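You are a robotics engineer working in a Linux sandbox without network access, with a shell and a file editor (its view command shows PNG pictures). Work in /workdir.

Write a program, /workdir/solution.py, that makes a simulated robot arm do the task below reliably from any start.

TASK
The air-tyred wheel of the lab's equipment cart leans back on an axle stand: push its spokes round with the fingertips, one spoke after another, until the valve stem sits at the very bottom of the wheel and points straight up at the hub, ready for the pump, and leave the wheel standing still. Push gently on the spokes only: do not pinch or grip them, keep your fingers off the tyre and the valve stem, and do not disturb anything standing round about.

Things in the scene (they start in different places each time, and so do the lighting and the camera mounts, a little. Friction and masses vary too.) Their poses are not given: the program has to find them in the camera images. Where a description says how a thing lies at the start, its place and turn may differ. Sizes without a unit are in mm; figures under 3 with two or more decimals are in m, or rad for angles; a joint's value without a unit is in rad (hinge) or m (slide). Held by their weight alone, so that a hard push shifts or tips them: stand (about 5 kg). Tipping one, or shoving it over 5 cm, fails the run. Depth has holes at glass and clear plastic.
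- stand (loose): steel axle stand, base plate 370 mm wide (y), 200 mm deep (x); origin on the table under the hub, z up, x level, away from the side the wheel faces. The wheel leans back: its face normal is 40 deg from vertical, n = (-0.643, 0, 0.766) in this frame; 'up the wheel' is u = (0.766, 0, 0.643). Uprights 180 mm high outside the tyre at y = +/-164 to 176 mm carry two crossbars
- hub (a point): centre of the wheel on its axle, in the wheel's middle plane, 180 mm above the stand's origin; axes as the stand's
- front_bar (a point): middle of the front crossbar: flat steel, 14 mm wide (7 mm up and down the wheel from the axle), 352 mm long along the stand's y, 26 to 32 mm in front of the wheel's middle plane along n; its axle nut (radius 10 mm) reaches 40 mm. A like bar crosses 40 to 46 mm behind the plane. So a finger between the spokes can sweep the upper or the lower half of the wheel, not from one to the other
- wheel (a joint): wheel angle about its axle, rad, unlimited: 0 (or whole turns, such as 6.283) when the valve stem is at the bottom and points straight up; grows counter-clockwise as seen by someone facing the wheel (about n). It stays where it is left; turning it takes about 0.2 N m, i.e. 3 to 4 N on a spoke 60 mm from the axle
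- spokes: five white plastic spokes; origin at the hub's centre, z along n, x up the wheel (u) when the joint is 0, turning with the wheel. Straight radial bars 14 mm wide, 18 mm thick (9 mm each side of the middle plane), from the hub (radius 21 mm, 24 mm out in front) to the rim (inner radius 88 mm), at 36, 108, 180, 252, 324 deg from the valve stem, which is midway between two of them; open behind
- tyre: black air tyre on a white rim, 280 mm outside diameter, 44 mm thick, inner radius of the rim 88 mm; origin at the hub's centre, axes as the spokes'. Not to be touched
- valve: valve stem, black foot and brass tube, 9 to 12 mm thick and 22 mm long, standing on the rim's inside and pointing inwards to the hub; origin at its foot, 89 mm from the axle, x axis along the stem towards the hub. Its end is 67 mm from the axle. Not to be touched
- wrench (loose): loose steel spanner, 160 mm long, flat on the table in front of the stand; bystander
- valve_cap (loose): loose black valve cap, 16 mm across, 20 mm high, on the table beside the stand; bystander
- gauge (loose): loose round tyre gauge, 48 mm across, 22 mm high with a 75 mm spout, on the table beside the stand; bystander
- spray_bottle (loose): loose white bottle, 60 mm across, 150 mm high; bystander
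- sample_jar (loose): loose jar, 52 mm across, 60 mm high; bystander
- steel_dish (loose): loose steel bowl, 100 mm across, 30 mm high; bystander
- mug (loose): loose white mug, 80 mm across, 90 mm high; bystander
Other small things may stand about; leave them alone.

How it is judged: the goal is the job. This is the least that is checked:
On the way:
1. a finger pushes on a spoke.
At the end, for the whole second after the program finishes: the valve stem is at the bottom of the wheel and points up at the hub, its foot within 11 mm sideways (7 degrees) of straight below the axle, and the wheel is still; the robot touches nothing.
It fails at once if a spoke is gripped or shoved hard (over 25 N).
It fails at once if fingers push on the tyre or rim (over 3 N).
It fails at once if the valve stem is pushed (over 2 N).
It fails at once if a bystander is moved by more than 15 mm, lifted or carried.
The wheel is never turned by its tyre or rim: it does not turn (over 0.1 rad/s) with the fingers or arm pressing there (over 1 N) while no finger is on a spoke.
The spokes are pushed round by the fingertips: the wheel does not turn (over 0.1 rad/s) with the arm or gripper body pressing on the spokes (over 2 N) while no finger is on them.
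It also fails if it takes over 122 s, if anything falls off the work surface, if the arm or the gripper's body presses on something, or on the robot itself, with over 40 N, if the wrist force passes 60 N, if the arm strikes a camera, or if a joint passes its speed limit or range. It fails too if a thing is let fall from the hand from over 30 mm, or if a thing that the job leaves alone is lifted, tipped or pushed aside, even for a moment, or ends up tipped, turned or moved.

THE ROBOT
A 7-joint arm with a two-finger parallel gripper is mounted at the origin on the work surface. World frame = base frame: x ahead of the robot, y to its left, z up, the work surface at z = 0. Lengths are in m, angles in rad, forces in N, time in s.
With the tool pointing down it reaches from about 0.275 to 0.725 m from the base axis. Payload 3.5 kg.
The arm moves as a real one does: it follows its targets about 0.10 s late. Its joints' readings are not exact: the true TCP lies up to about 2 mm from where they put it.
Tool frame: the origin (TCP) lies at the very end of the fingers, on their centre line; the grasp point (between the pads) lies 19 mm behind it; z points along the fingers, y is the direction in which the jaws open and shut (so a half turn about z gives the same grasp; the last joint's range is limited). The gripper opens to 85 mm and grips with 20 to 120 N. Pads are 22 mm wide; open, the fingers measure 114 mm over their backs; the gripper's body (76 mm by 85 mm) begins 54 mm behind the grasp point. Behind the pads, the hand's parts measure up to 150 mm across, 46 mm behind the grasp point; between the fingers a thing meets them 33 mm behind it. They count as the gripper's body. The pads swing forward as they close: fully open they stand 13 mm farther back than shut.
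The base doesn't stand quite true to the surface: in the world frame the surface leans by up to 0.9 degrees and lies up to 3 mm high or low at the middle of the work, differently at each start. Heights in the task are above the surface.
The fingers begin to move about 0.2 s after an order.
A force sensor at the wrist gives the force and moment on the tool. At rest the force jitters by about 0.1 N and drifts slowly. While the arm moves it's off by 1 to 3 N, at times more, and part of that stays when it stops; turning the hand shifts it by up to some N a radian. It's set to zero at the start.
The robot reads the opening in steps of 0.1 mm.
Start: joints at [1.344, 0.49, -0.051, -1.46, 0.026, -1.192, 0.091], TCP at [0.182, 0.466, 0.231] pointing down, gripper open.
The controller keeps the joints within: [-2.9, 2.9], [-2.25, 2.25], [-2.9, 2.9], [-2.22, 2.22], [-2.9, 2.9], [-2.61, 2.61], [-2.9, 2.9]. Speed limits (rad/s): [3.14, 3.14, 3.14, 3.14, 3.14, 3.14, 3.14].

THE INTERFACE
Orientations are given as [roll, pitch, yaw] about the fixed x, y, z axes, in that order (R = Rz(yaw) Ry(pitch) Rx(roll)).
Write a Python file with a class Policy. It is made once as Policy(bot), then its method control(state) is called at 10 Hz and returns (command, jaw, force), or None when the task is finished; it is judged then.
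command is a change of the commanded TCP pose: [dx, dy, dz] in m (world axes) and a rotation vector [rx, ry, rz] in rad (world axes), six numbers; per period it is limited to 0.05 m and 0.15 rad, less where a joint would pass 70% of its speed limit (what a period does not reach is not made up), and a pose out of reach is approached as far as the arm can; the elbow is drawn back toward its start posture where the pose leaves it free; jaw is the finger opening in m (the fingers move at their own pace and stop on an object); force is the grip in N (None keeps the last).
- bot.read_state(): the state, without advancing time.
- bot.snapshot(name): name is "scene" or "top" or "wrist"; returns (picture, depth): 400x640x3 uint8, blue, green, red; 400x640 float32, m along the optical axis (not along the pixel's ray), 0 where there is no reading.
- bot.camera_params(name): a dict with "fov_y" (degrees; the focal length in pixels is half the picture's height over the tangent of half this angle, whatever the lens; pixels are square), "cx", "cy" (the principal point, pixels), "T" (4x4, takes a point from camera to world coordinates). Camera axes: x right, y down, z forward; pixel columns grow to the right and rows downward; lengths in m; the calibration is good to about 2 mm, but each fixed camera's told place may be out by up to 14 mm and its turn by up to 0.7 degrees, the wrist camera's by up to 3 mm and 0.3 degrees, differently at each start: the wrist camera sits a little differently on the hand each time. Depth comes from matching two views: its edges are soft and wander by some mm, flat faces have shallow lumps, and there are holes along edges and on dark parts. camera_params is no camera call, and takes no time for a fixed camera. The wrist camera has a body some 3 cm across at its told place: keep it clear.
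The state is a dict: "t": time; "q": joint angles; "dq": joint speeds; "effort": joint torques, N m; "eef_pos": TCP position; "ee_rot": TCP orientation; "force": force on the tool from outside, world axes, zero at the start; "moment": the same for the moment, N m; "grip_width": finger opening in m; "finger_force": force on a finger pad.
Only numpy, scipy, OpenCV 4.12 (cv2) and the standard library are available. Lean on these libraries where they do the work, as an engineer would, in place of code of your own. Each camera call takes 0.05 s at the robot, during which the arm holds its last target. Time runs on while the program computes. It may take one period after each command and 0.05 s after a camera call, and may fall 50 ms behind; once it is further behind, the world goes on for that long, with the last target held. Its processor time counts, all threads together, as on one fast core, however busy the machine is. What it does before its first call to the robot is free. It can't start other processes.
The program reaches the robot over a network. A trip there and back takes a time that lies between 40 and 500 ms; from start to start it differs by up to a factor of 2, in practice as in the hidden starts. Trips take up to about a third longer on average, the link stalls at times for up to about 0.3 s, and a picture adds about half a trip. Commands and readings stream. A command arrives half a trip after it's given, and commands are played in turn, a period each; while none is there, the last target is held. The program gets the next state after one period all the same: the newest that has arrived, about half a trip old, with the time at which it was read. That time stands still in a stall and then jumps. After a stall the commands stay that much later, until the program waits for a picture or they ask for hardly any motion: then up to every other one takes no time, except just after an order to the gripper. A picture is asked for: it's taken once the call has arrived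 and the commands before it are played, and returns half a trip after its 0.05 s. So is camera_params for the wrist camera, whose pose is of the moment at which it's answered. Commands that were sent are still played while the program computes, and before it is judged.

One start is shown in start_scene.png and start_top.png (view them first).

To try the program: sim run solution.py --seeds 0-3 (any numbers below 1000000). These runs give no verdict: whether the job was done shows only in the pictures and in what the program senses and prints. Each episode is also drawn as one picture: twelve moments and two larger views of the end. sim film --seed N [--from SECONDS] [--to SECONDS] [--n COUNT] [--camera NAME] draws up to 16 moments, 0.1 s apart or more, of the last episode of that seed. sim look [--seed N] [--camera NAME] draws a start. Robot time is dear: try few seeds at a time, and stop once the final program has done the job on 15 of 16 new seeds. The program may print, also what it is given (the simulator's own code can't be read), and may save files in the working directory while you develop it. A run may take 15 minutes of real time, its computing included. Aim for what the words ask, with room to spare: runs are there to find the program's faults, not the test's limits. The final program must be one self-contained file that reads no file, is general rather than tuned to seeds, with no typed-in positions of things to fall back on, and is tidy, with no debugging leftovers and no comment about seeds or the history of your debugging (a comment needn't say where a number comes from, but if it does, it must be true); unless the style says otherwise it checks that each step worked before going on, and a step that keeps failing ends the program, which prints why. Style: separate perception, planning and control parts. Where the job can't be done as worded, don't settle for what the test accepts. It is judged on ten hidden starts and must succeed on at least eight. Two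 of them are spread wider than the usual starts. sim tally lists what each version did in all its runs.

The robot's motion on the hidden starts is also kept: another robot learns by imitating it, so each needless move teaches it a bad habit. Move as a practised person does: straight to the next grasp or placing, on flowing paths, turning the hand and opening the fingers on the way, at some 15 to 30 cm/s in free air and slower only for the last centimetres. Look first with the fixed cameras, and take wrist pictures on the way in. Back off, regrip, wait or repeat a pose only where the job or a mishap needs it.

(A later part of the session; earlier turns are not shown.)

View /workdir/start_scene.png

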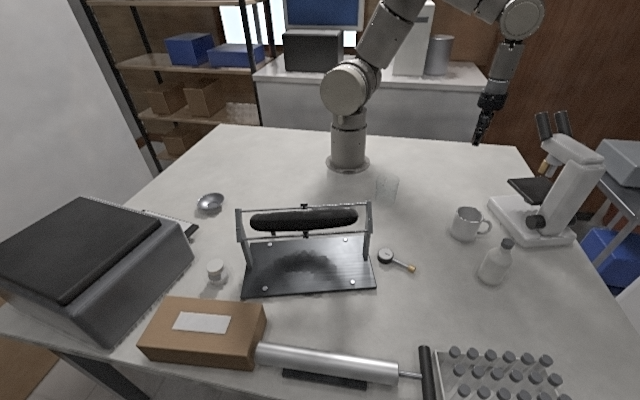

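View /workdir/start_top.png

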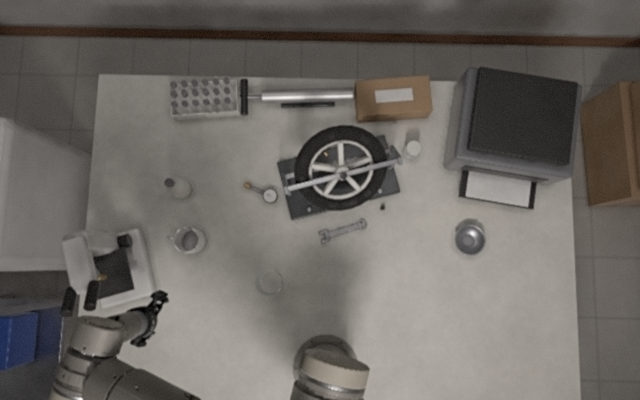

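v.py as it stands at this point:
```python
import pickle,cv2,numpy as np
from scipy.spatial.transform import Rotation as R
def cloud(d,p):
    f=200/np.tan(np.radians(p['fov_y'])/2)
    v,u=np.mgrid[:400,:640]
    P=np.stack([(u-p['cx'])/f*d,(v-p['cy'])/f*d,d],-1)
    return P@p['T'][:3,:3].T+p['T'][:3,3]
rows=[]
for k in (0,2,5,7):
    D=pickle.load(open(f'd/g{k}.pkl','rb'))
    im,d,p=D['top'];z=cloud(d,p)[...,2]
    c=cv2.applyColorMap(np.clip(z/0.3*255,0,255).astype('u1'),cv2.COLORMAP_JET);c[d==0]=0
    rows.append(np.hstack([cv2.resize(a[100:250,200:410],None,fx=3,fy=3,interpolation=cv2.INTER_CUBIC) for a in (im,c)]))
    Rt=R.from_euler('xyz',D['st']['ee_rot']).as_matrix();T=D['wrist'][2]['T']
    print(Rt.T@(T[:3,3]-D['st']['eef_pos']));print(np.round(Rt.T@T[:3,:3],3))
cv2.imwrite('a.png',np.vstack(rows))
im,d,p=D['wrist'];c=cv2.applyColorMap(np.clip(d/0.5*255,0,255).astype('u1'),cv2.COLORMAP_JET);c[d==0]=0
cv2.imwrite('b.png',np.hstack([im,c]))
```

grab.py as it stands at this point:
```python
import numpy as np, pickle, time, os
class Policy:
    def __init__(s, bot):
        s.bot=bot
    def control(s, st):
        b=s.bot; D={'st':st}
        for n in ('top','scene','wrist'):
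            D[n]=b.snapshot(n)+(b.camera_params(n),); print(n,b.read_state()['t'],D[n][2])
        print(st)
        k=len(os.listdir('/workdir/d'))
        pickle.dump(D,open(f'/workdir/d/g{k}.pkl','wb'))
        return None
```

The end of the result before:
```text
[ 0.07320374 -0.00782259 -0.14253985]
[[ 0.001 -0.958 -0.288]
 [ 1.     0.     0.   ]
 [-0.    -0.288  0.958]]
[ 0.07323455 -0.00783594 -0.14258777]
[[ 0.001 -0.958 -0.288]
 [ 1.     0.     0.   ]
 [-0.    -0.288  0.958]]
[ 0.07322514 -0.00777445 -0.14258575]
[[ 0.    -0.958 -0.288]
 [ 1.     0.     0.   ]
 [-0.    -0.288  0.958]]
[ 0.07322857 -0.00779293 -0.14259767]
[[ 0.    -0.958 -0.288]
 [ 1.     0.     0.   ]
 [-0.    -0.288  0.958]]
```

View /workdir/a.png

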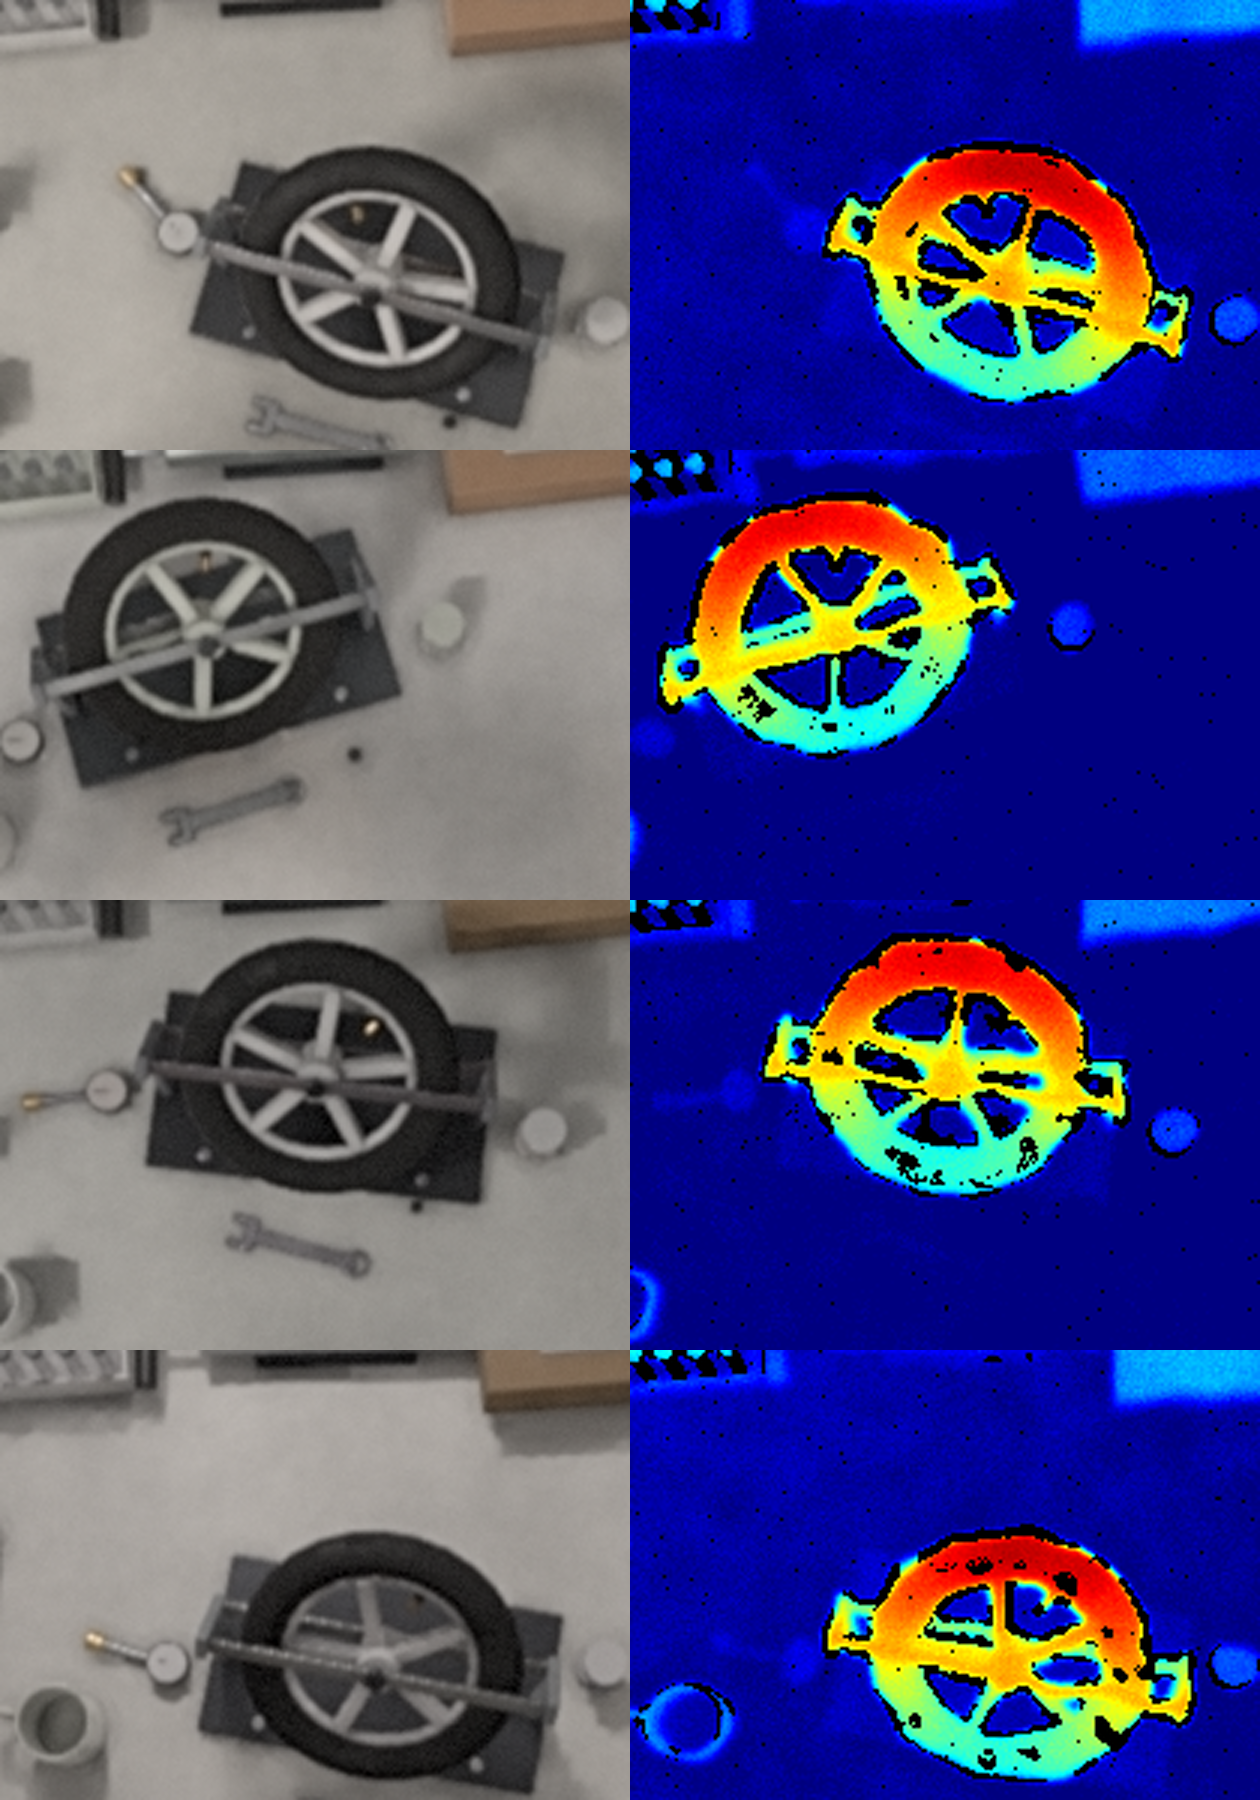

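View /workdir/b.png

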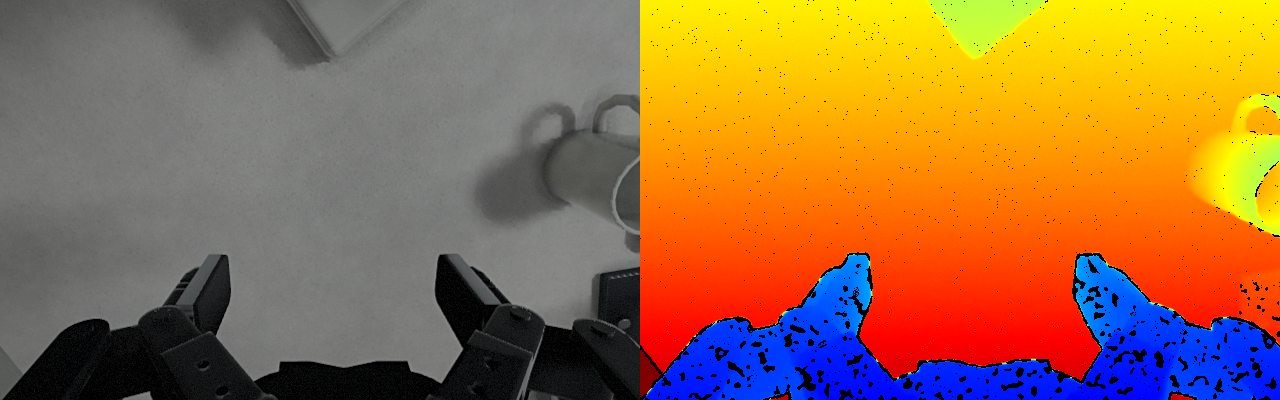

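```bash
cd /workdir; cat > base.py <<'E'
import cv2, numpy as np
from scipy.optimize import least_squares
from scipy.spatial.transform import Rotation, Slerp
LEAN=np.radians(40); HUB_HEIGHT=.18; TYRE_MID=.118; TYRE_TUBE=.022
def cloud(d,p):
    f=200/np.tan(np.radians(p['fov_y'])/2)
    v,u=np.mgrid[:400,:640]
    P=np.stack([(u-p['cx'])/f*d,(v-p['cy'])/f*d,d],-1)
    return P@p['T'][:3,:3].T+p['T'][:3,3]
def axes(yaw,lean=LEAN): return Rotation.from_euler('yz',[-lean,yaw]).as_matrix()
def tyre_dist(P,hub,A):
    q=(P-hub)@A
    return np.hypot(np.hypot(q[:,0],q[:,1])-TYRE_MID,q[:,2])-TYRE_TUBE
def locate(d,p):
    P=cloud(d,p); z=P[...,2]
    raised=(d>0)&(z>.08)&(z<.32)
    pts=P[raised]
    n,lab,st,_=cv2.connectedComponentsWithStats((raised&(z>.245)).astype('u1'))
    best=(-1,)
    for k in range(1,n):
        if st[k,4]<40: continue
        c=P[lab==k].mean(0)
        near=pts[np.linalg.norm(pts[:,:2]-c[:2],axis=1)<.26][::4]
        for yaw in np.radians(np.arange(-90,91,10)):
            hub=np.array([c[0]-.07*np.cos(yaw),c[1]-.07*np.sin(yaw),HUB_HEIGHT])
            s=np.sum(np.abs(tyre_dist(near,hub,axes(yaw)))<.008)
            if s>best[0]: best=(s,hub,yaw,near)
    s,hub,yaw,near=best
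    f=least_squares(lambda x:tyre_dist(near,x[:3],axes(x[3])),[*hub,yaw],loss='cauchy',f_scale=.004,x_scale=[1,1,1,8])
    return f.x,s,np.sum(abs(f.fun)<.005),len(near)
if __name__=='__main__':
    import pickle,time
    for k in range(8):
        D=pickle.load(open(f'd/g{k}.pkl','rb'));t=time.time()
        print(locate(*D['top'][1:]),time.time()-t)
E
python3 base.py
(sed '/^if __name__/,$d' base.py; cat <<'E'
import pickle,os
class Policy:
    def __init__(s,bot): s.bot=bot; s.g=None; s.log=[]
    def control(s,st):
        s.st=st
        if s.g is None:
            s.p=st['eef_pos'].copy(); s.R=Rotation.from_euler('xyz',st['ee_rot']); s.g=s.run()
        c=next(s.g,None)
        s.log.append((st,s.p.copy(),s.R.as_rotvec()))
        return None if c is None else (c,0.,20.)
    def move(s,p,R,T):
        p0=s.p.copy(); sl=Slerp([0,1],Rotation.concatenate([s.R,R])); N=int(T*10)
        for i in range(1,N+1):
            a=(1-np.cos(np.pi*i/N))/2; pp=p0+(p-p0)*a; RR=sl(a)
            c=np.r_[pp-s.p,(RR*s.R.inv()).as_rotvec()]; s.p=pp; s.R=RR
            yield c
    def shot(s):
        im,d=s.bot.snapshot('wrist'); st=s.bot.read_state(); return im,d,s.bot.camera_params('wrist'),st,s.bot.read_state(),s.p.copy()
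    def run(s):
        b=s.bot; D={}
        D['top']=b.snapshot('top')+(b.camera_params('top'),)
        x=locate(*D['top'][1:])[0]; hub=x[:3];A=axes(x[3]); D['x']=x
        R=Rotation.from_matrix(A@np.diag([1,-1,-1]))
        yield from s.move(hub+A@[.02,0,.10],R,2.6)
        D['w']=[s.shot()]
        yield from s.move(hub+A@[.04,.045,.05],R,1)
        D['w'].append(s.shot())
        D['log']=s.log
        pickle.dump(D,open(f"/workdir/d/w{len([f for f in os.listdir('/workdir/d') if f[0]=='w'])}.pkl",'wb'))
E
) > look.py; sim run look.py --seeds 0-0;  sim run look.py --seeds 7-7; ls pics .
```

```text
(array([ 0.5324318 , -0.00131563,  0.18438911, -0.30279373]), np.int64(661), np.int64(689), 1243) 0.07734537124633789
(array([ 0.638975  ,  0.03590983,  0.18159311, -0.23791693]), np.int64(610), np.int64(547), 1167) 0.05897665023803711
(array([0.62448073, 0.19747364, 0.17284836, 0.27292066]), np.int64(583), np.int64(649), 1202) 0.04489946365356445
(array([0.60352689, 0.02926745, 0.18479141, 0.04776095]), np.int64(549), np.int64(629), 1235) 0.048089027404785156
(array([ 0.62128184, -0.06518053,  0.17388162, -0.27723928]), np.int64(657), np.int64(655), 1177) 0.05739641189575195
(array([ 0.62649818,  0.05428342,  0.17598508, -0.12839104]), np.int64(688), np.int64(622), 1166) 0.053304195404052734
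(array([ 0.58456446,  0.05051938,  0.18244886, -0.08410046]), np.int64(638), np.int64(682), 1262) 0.052761077880859375
(array([ 0.491301  ,  0.01548597,  0.18223381, -0.13525237]), np.int64(661), np.int64(552), 1190) 0.055663347244262695
seed 0: ran (7.14 s)
  peaks (forces smoothed over 0.04 s; joint_speed as a share of its limit): {'wrist_N': 2.37, 'joint_speed': 0.26}
seed 0 drawn, picture: /workdir/pics/film_9_0.png
1 run
seed 7: ran (8.15 s)
  peaks (forces smoothed over 0.04 s; joint_speed as a share of its limit): {'wrist_N': 1.31, 'joint_speed': 0.32}
seed 7 drawn, picture: /workdir/pics/film_10_7.png
1 run
.:
a.png
b.png
base.py
d
grab.py
look.py
pics
start_scene.png
start_top.png
v.py

pics:
film_10_7.png
film_9_0.png
```

```bash
cd /workdir; cat > v.py <<'E'
import pickle
from base import *
np.set_printoptions(precision=4,suppress=True,linewidth=200)
rows=[]
for k in range(2):
    D=pickle.load(open(f'd/w{k}.pkl','rb'))
    for im,d,p,st,st2,cmd in D['w']:
        q=(cloud(d,p)-D['x'][:3])@axes(D['x'][3])
        c=cv2.applyColorMap(np.clip((q[...,2]+.06)/0.12*255,0,255).astype('u1'),cv2.COLORMAP_JET);c[d==0]=0
        rows.append(np.hstack([im,c])); print(st['t'],st2['t'],st['eef_pos']-cmd,st2['eef_pos']-cmd)
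    if k==1:
      for st,p,r in D['log']: print(round(st['t'],2),p,st['eef_pos'],st['q'],st['force'],round(st['grip_width'],4))
cv2.imwrite('a.png',np.vstack(rows))
E
python3 v.py
```

View /workdir/a.png

View /workdir/pics/film_10_7.png

```text
3.4917 3.8583 [0.0016 0.003  0.0022] [0.0019 0.0027 0.0023]
5.4 5.6917 [0.002  0.0024 0.0024] [0.0019 0.0024 0.0022]
3.9 4.3583 [0.0018 0.0035 0.0061] [0.0021 0.0034 0.0061]
6.1667 6.6417 [0.0022 0.0033 0.0063] [0.002  0.0035 0.006 ]
0.0 [0.1805 0.4608 0.2253] [0.1795 0.4624 0.2252] [ 1.3443  0.4979 -0.0489 -1.4666  0.0267 -1.1923  0.0911] [0. 0. 0.] 0.0854
0.61 [0.1833 0.456  0.2258] [0.1796 0.4625 0.2252] [ 1.3443  0.4978 -0.049  -1.4665  0.0267 -1.1923  0.0911] [0.0284 0.0574 0.0783] 0.0854
0.71 [0.1881 0.4481 0.2267] [0.1796 0.4624 0.2252] [ 1.3443  0.4978 -0.049  -1.4665  0.0267 -1.1922  0.0911] [0.0512 0.077  0.2139] 0.0854
0.85 [0.1946 0.4372 0.2278] [0.1796 0.4625 0.2252] [ 1.3443  0.4978 -0.0489 -1.4665  0.0267 -1.1922  0.0911] [0.0564 0.0167 0.1793] 0.0854
0.93 [0.2028 0.4235 0.2293] [0.1796 0.4625 0.2252] [ 1.3443  0.4978 -0.0489 -1.4665  0.0267 -1.1922  0.0911] [ 0.0214 -0.0358  0.1436] 0.0854
1.02 [0.2126 0.4071 0.231 ] [0.1796 0.4625 0.2252] [ 1.3443  0.4978 -0.049  -1.4665  0.0267 -1.1922  0.0911] [0.1787 0.1657 0.0995] 0.0854
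1.12 [0.2239 0.3883 0.233 ] [0.1796 0.4625 0.2252] [ 1.3443  0.4978 -0.0489 -1.4665  0.0267 -1.1922  0.0911] [0.1252 0.1501 0.0084] 0.0854
1.23 [0.2364 0.3673 0.2352] [0.1811 0.4625 0.2265] [ 1.3453  0.494  -0.0529 -1.4695  0.0267 -1.1868  0.0945] [ 0.6464  0.9907 -0.4061] 0.0854
1.27 [0.25   0.3446 0.2376] [0.1828 0.461  0.2278] [ 1.3471  0.4885 -0.0586 -1.4757  0.0267 -1.1809  0.0978] [0.3777 0.7286 0.2079] 0.0809
1.44 [0.2645 0.3203 0.2402] [0.1912 0.4489 0.2318] [ 1.3591  0.4606 -0.0903 -1.5177  0.0228 -1.147   0.1187] [0.9844 0.1219 0.3141] 0.0579
1.54 [0.2796 0.295  0.2429] [0.1979 0.4377 0.2335] [ 1.3703  0.4392 -0.1177 -1.5551  0.0187 -1.117   0.1389] [-0.1969 -1.3776  0.9109] 0.0427
1.62 [0.2953 0.2688 0.2456] [0.2045 0.4265 0.2349] [ 1.3813  0.4196 -0.144  -1.5903  0.0134 -1.089   0.1591] [-0.5753 -0.1089  0.3318] 0.0296
1.7 [0.3112 0.2423 0.2484] [0.2111 0.4155 0.2361] [ 1.3934  0.4009 -0.1705 -1.6249  0.0066 -1.0602  0.1818] [ 0.3207 -0.2409  0.1592] 0.0175
1.8 [0.327  0.2157 0.2512] [0.222  0.3976 0.2382] [ 1.413   0.3721 -0.213  -1.6779 -0.0069 -1.0162  0.2197] [ 0.0741 -3.0224  1.6888] 0.0021
1.94 [0.3427 0.1896 0.254 ] [0.2396 0.3683 0.2417] [ 1.4473  0.3287 -0.2825 -1.7592 -0.0362 -0.9477  0.2885] [ 1.6421  0.3312 -1.932 ] 0.0
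1.97 [0.3578 0.1642 0.2567] [0.2429 0.3627 0.2423] [ 1.4543  0.321  -0.2958 -1.7741 -0.0427 -0.935   0.3025] [ 1.6955  0.3592 -1.166 ] 0.0
2.12 [0.3723 0.1399 0.2592] [0.2654 0.3252 0.2466] [ 1.503   0.2734 -0.3868 -1.8686 -0.0955 -0.8523  0.4058] [ 0.9273 -2.3231 -0.0691] 0.0
2.24 [0.3859 0.1172 0.2616] [0.2831 0.2956 0.2499] [ 1.5447  0.2416 -0.4614 -1.9376 -0.1478 -0.79    0.4982] [-1.9326 -0.5689  0.8495] 0.0
2.33 [0.3984 0.0963 0.2639] [0.2961 0.2738 0.2522] [ 1.5771  0.2219 -0.5187 -1.9855 -0.192  -0.7456  0.5719] [-0.7863 -0.7081  0.3089] 0.0
2.42 [0.4097 0.0775 0.2658] [0.3118 0.2473 0.2549] [ 1.6182  0.203  -0.5919 -2.0402 -0.2512 -0.6925  0.6674] [-0.9027 -0.5826  1.2509] 0.0
2.52 [0.4195 0.0611 0.2676] [0.3276 0.2208 0.2576] [ 1.6604  0.1915 -0.6702 -2.091  -0.3143 -0.6392  0.767 ] [-0.6944 -2.2731  1.0943] 0.0
2.64 [0.4277 0.0473 0.269 ] [0.3456 0.1905 0.2606] [ 1.7075  0.1906 -0.7675 -2.1432 -0.3842 -0.5739  0.8789] [-0.6173 -2.4065  0.9573] 0.0
2.71 [0.4342 0.0364 0.2702] [0.3555 0.1737 0.2623] [ 1.7308  0.1985 -0.8255 -2.1689 -0.4162 -0.5332  0.9348] [-0.0395 -3.7989  1.3551] 0.0
2.83 [0.439  0.0285 0.271 ] [0.3721 0.1456 0.2646] [ 1.7547  0.2374 -0.9248 -2.2035 -0.4371 -0.4505  0.994 ] [-1.4878 -2.867   0.1571] 0.0
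2.95 [0.4418 0.0237 0.2715] [0.3886 0.1179 0.2673] [ 1.7413  0.3154 -1.0138 -2.2198 -0.3737 -0.3492  0.972 ] [-1.4898 -3.7999  1.7308] 0.0
3.04 [0.4428 0.0221 0.2717] [0.4002 0.0994 0.2696] [ 1.7017  0.3749 -1.0518 -2.2206 -0.2919 -0.2832  0.9183] [-1.0873 -2.6275  1.6029] 0.0
3.1 [0.4441 0.023  0.2711] [0.4067 0.0881 0.2707] [ 1.6689  0.4035 -1.0643 -2.2207 -0.2446 -0.2482  0.8836] [-1.199  -4.1201 -0.5878] 0.0
4.48 [0.4479 0.0257 0.2693] [0.4448 0.0254 0.2778] [ 1.4271  0.4943 -1.0589 -2.2036 -0.0329 -0.0928  0.7232] [-2.447  -3.1142  0.79  ] 0.0
4.62 [0.4537 0.03   0.2664] [0.445  0.0255 0.2779] [ 1.4271  0.4943 -1.0589 -2.2035 -0.0329 -0.0925  0.7232] [-2.5386 -3.0668  0.8001] 0.0
4.67 [0.4611 0.0353 0.2629] [0.4449 0.0255 0.2779] [ 1.4271  0.4943 -1.0589 -2.2036 -0.0329 -0.0925  0.7232] [-2.5281 -3.1114  0.8859] 0.0
4.79 [0.4693 0.0412 0.259 ] [0.4449 0.0255 0.2779] [ 1.427   0.4943 -1.0589 -2.2036 -0.0329 -0.0925  0.7232] [-2.5595 -3.1015  0.9221] 0.0
4.92 [0.4775 0.0471 0.255 ] [0.4449 0.0255 0.2778] [ 1.427   0.4943 -1.0588 -2.2036 -0.0326 -0.0925  0.7226] [-2.658  -3.2073  1.0578] 0.0
5.02 [0.4849 0.0524 0.2515] [0.4457 0.026  0.2774] [ 1.422   0.4958 -1.0553 -2.2005 -0.024  -0.0925  0.7141] [-2.7603 -3.0849  1.2912] 0.0
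5.12 [0.4908 0.0566 0.2487] [0.4486 0.0282 0.2759] [ 1.4062  0.5008 -1.0423 -2.1922 -0.0126 -0.0923  0.7027] [-2.8258 -2.958   1.2306] 0.0
5.2 [0.4946 0.0593 0.2469] [0.453  0.0315 0.274 ] [ 1.3846  0.5078 -1.0238 -2.182  -0.0034 -0.0896  0.6933] [-2.4647 -3.6459  1.0593] 0.0
5.33 [0.4959 0.0603 0.2462] [0.4615 0.0377 0.2699] [ 1.3448  0.5222 -0.9897 -2.1632  0.0097 -0.0844  0.6808] [-2.4349 -3.2449  0.4602] 0.0
```

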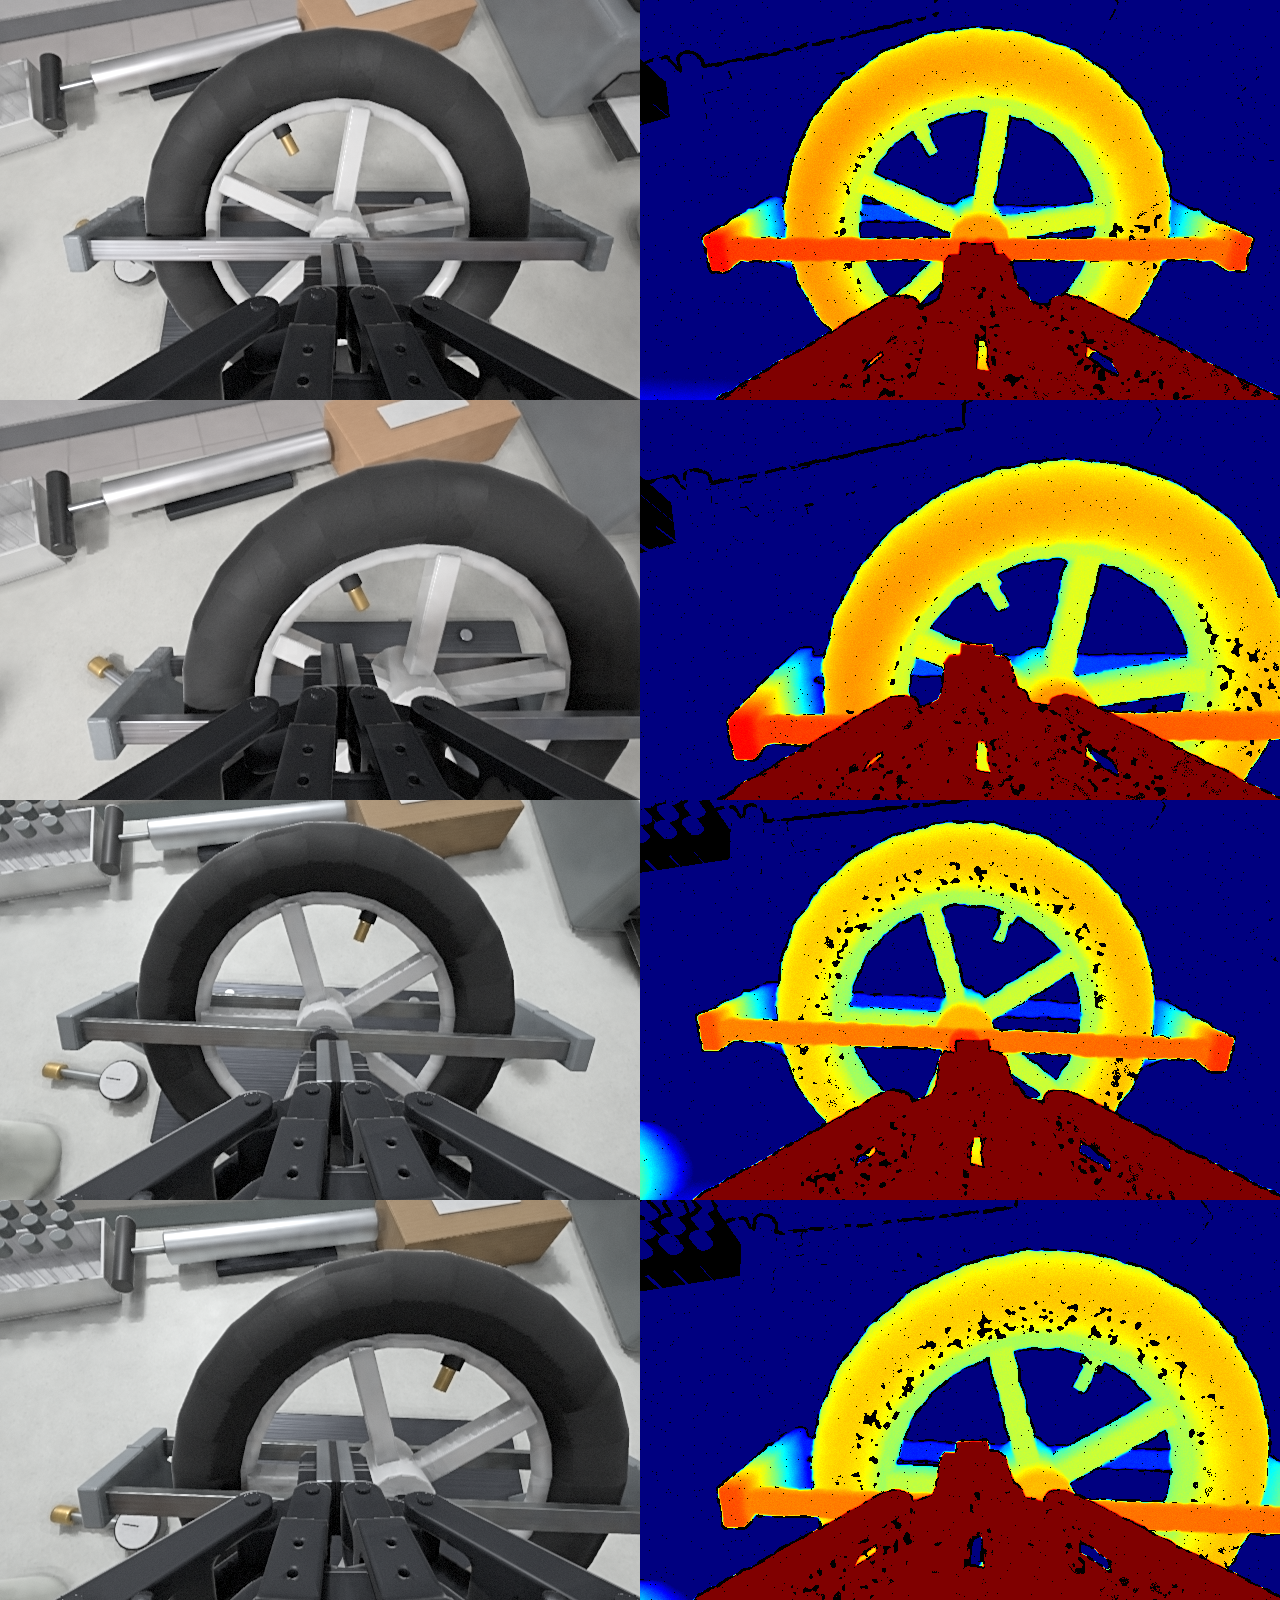

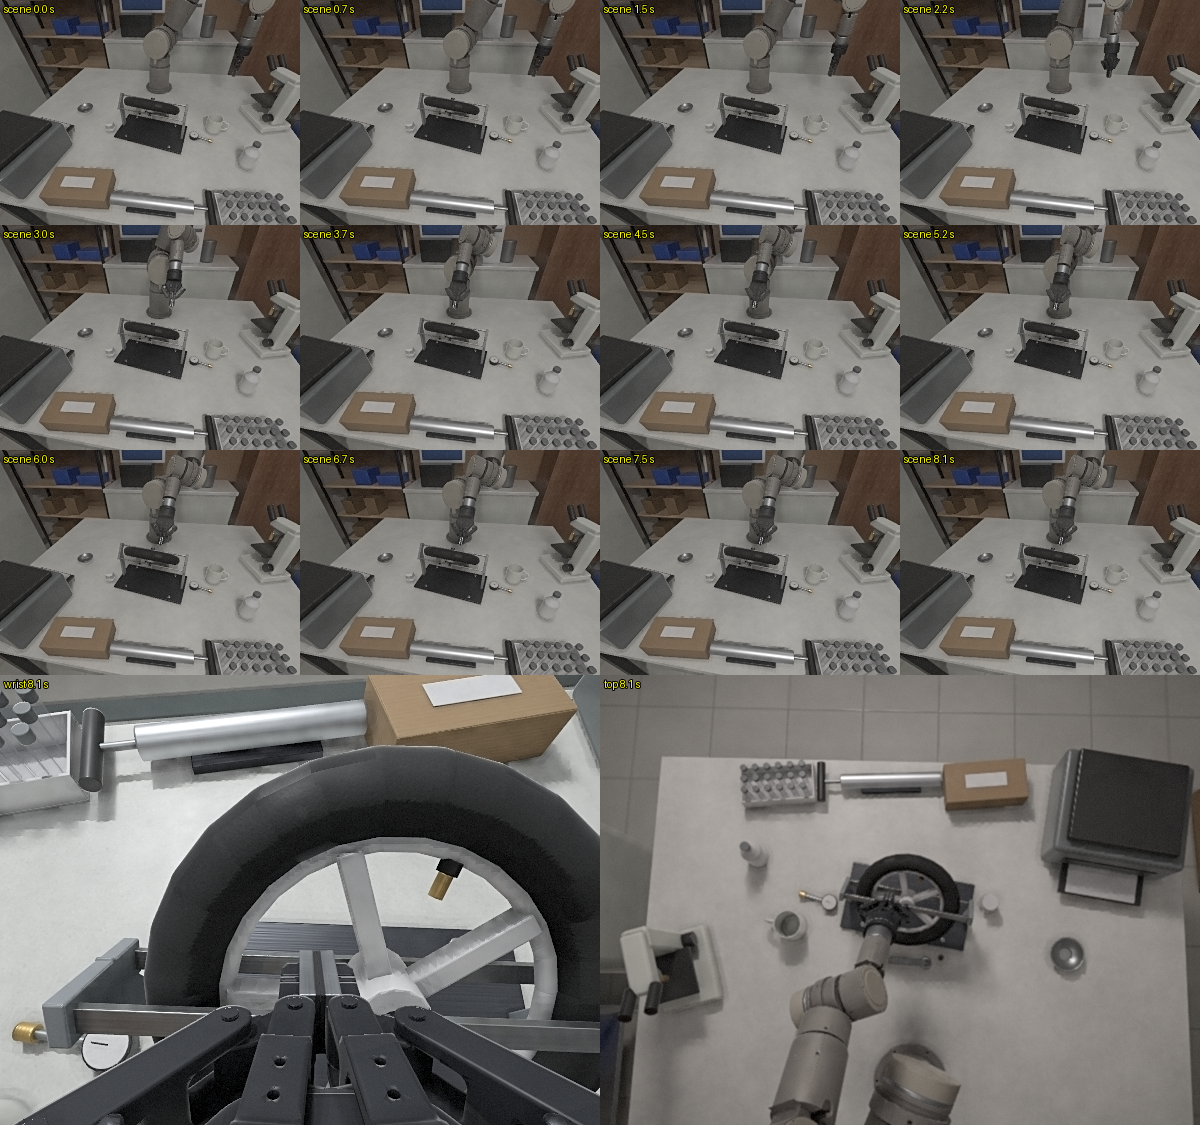

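```bash
cd /workdir; cat > kin.py <<'E'
import pickle
from base import *
np.set_printoptions(precision=4,suppress=True,linewidth=200)
S=[s for k in range(2) for s,_,_ in pickle.load(open(f'd/w{k}.pkl','rb'))['log']]
def fk(q,L,sg):
    R=np.eye(3);p=np.array([0,0,L[0]])
    for i,(a,s) in enumerate(zip('zyzyzyz',sg)):
        R=R@Rotation.from_euler(a,s*q[i]).as_matrix()
        if i in(1,3,5): p=p+R@[0,0,L[1+i//2]]
    return p,R
sg=[1,1,1,-1,1,-1,1]
f=least_squares(lambda L:np.concatenate([fk(s['q'],L,sg)[0]-s['eef_pos'] for s in S]),[.3,.4,.4,.3])
print(f.x,abs(f.fun).max());L=f.x
for s in S[::20]: print((fk(s['q'],L,sg)[1].T@Rotation.from_euler('xyz',s['ee_rot']).as_matrix()).ravel())
for hx in(.42,.45,.49,.55,.64,.7):
  for tilt in (40,30,25,20,15):
    out=[]
    for u,n in((.02,.10),(.03,.06),(.035,0),(.06,0)):
        p=np.array([hx,0,.18])+axes(0)@[u,0,n]; w=p+axes(0,np.radians(tilt))[:,2]*L[3]-[0,0,L[0]]
        d=np.linalg.norm(w);q4=np.arccos((d*d-L[1]**2-L[2]**2)/2/L[1]/L[2])
        q2=np.arctan2(w[0],w[2])-np.arctan2(L[2]*np.sin(q4),L[1]+L[2]*np.cos(q4))
        out+=[q4,np.pi-np.radians(tilt)-q2-q4]
    print(hx,tilt,np.round(out,2))
# finger shape
for k in range(2):
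  D=pickle.load(open(f'd/w{k}.pkl','rb'))
  im,d,p,st,st2,cmd=D['w'][0]
  q=((cloud(d,p)-st2['eef_pos'])@Rotation.from_euler('xyz',st2['ee_rot']).as_matrix())[d>0]*1000
  q=q[(q[:,2]<15)&(abs(q[:,1])<60)&(q[:,0]<40)]
  for z in range(4,-50,-4):
    m=q[(abs(q[:,2]-z)<2)]
    if len(m)>5: print(z,len(m),np.percentile(m[:,1],[1,99]),np.percentile(m[:,0],[50,98]))
cv2.imwrite('a.png',cv2.resize((255*(im[220:340,260:420]/255)**.6).astype('u1'),None,fx=7,fy=7,interpolation=cv2.INTER_CUBIC))
E
python3 kin.py
```

View /workdir/a.png

```text
[0.5561 0.2195 0.3625 0.3347] 0.07934294152663904
[-1. -0. -0.  0. -1.  0. -0.  0.  1.]
[-1. -0. -0.  0. -1.  0.  0.  0.  1.]
[-1. -0. -0.  0. -1.  0.  0.  0.  1.]
[-1. -0. -0.  0. -1. -0. -0. -0.  1.]
0.42 40 [ 2.9   0.34  2.66  0.05  2.39 -0.16  2.34 -0.08]
0.42 30 [2.62 0.5  2.45 0.33 2.23 0.17 2.16 0.24]
0.42 25 [2.49 0.59 2.34 0.46 2.13 0.32 2.05 0.39]
0.42 20 [2.36 0.69 2.21 0.58 2.01 0.47 1.93 0.53]
0.42 15 [2.23 0.79 2.09 0.7  1.88 0.61 1.8  0.67]
0.45 40 [ 2.7   0.19  2.51  0.02  2.26 -0.13  2.2  -0.06]
0.45 30 [2.47 0.44 2.32 0.32 2.1  0.2  2.02 0.27]
0.45 25 [2.35 0.56 2.2  0.46 1.99 0.35 1.91 0.42]
0.45 20 [2.22 0.67 2.08 0.59 1.87 0.5  1.78 0.57]
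0.45 15 [2.09 0.78 1.95 0.72 1.74 0.65 1.65 0.71]
0.49 40 [ 2.5   0.13  2.33  0.02  2.09 -0.08  2.03 -0.01]
0.49 30 [2.29 0.41 2.13 0.33 1.91 0.25 1.83 0.31]
0.49 25 [2.17 0.54 2.02 0.48 1.8  0.4  1.71 0.47]
0.49 20 [2.04 0.67 1.89 0.61 1.67 0.55 1.58 0.62]
0.49 15 [1.91 0.79 1.75 0.75 1.53 0.71 1.43 0.77]
0.55 40 [2.23 0.12 2.06 0.06 1.82 0.01 1.75 0.07]
0.55 30 [2.01 0.42 1.85 0.38 1.62 0.34 1.53 0.4 ]
0.55 25 [1.89 0.56 1.73 0.53 1.49 0.5  1.39 0.57]
0.55 20 [1.76 0.7  1.59 0.68 1.34 0.66 1.23 0.73]
0.55 15 [1.61 0.84 1.44 0.83 1.17 0.82 1.04 0.9 ]
0.64 40 [1.81 0.19 1.63 0.18 1.36 0.18 1.26 0.25]
0.64 30 [1.57 0.51 1.38 0.51 1.09 0.52 0.96 0.6 ]
0.64 25 [1.43 0.67 1.23 0.68 0.9  0.71 0.73 0.8 ]
0.64 20 [1.26 0.83 1.04 0.85 0.65 0.91 0.38 1.04]
0.64 15 [1.07 0.99 0.81 1.03 0.12 1.21  nan  nan]
0.7 40 [1.5  0.28 1.29 0.29 0.96 0.33 0.82 0.42]
0.7 30 [1.22 0.61 0.98 0.65 0.53 0.74 0.15 0.91]
0.7 25 [1.04 0.79 0.76 0.84  nan  nan  nan  nan]
0.7 20 [0.82 0.97 0.42 1.07  nan  nan  nan  nan]
0.7 15 [0.49 1.19  nan  nan  nan  nan  nan  nan]
4 26 [-41.2014  52.9433] [-2.7836  5.1699]
0 36 [-13.5836  48.0462] [0.725  7.0641]
-4 35 [-30.3136  51.1385] [7.5717 8.6845]
-8 139 [-13.5168  21.1135] [8.7603 9.5597]
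-12 258 [-13.6522  15.6333] [8.4536 9.6961]
-16 323 [-12.549   43.2357] [8.23  9.694]
-20 324 [-12.6593  28.7482] [8.0096 9.5566]
-24 355 [-45.3519  43.5692] [7.1578 9.7154]
-28 393 [-14.7968  50.3572] [6.0194 9.7312]
-32 332 [-34.0716  46.1946] [8.7967 9.7959]
-36 388 [-41.6897  46.2096] [8.6902 9.6671]
-40 616 [-39.2058  41.561 ] [ 4.6694 10.3368]
-44 648 [-36.3745  42.0584] [ 9.4558 11.9919]
-48 1395 [-38.2968  40.0081] [ 9.6886 11.8634]
4 14 [-15.9002  47.9321] [0.3291 5.7108]
0 29 [-15.868   21.8846] [2.5066 8.0421]
-4 45 [-33.804   15.6965] [ 9.0721 10.2148]
-8 137 [-45.5948  45.5212] [10.0391 11.0147]
-12 256 [-50.3364  29.8263] [ 7.8197 11.2529]
-16 298 [-43.655  46.273] [ 6.9691 11.2205]
-20 355 [-46.729  43.716] [ 7.2109 11.3816]
-24 377 [-41.1294  37.4889] [ 8.1107 11.3674]
-28 393 [-41.2983  46.4625] [ 8.5377 11.1792]
-32 313 [-39.1401  48.5624] [10.3718 11.3626]
-36 417 [-39.9967  37.9104] [10.3832 11.402 ]
-40 670 [-39.7924  41.1338] [ 6.0376 11.989 ]
-44 679 [-41.1815  39.8897] [10.5963 13.5501]
-48 1420 [-37.6035  39.6811] [11.3176 13.6329]
/workdir/kin.py:20: RuntimeWarning: invalid value encountered in arccos
  d=np.linalg.norm(w);q4=np.arccos((d*d-L[1]**2-L[2]**2)/2/L[1]/L[2])
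```

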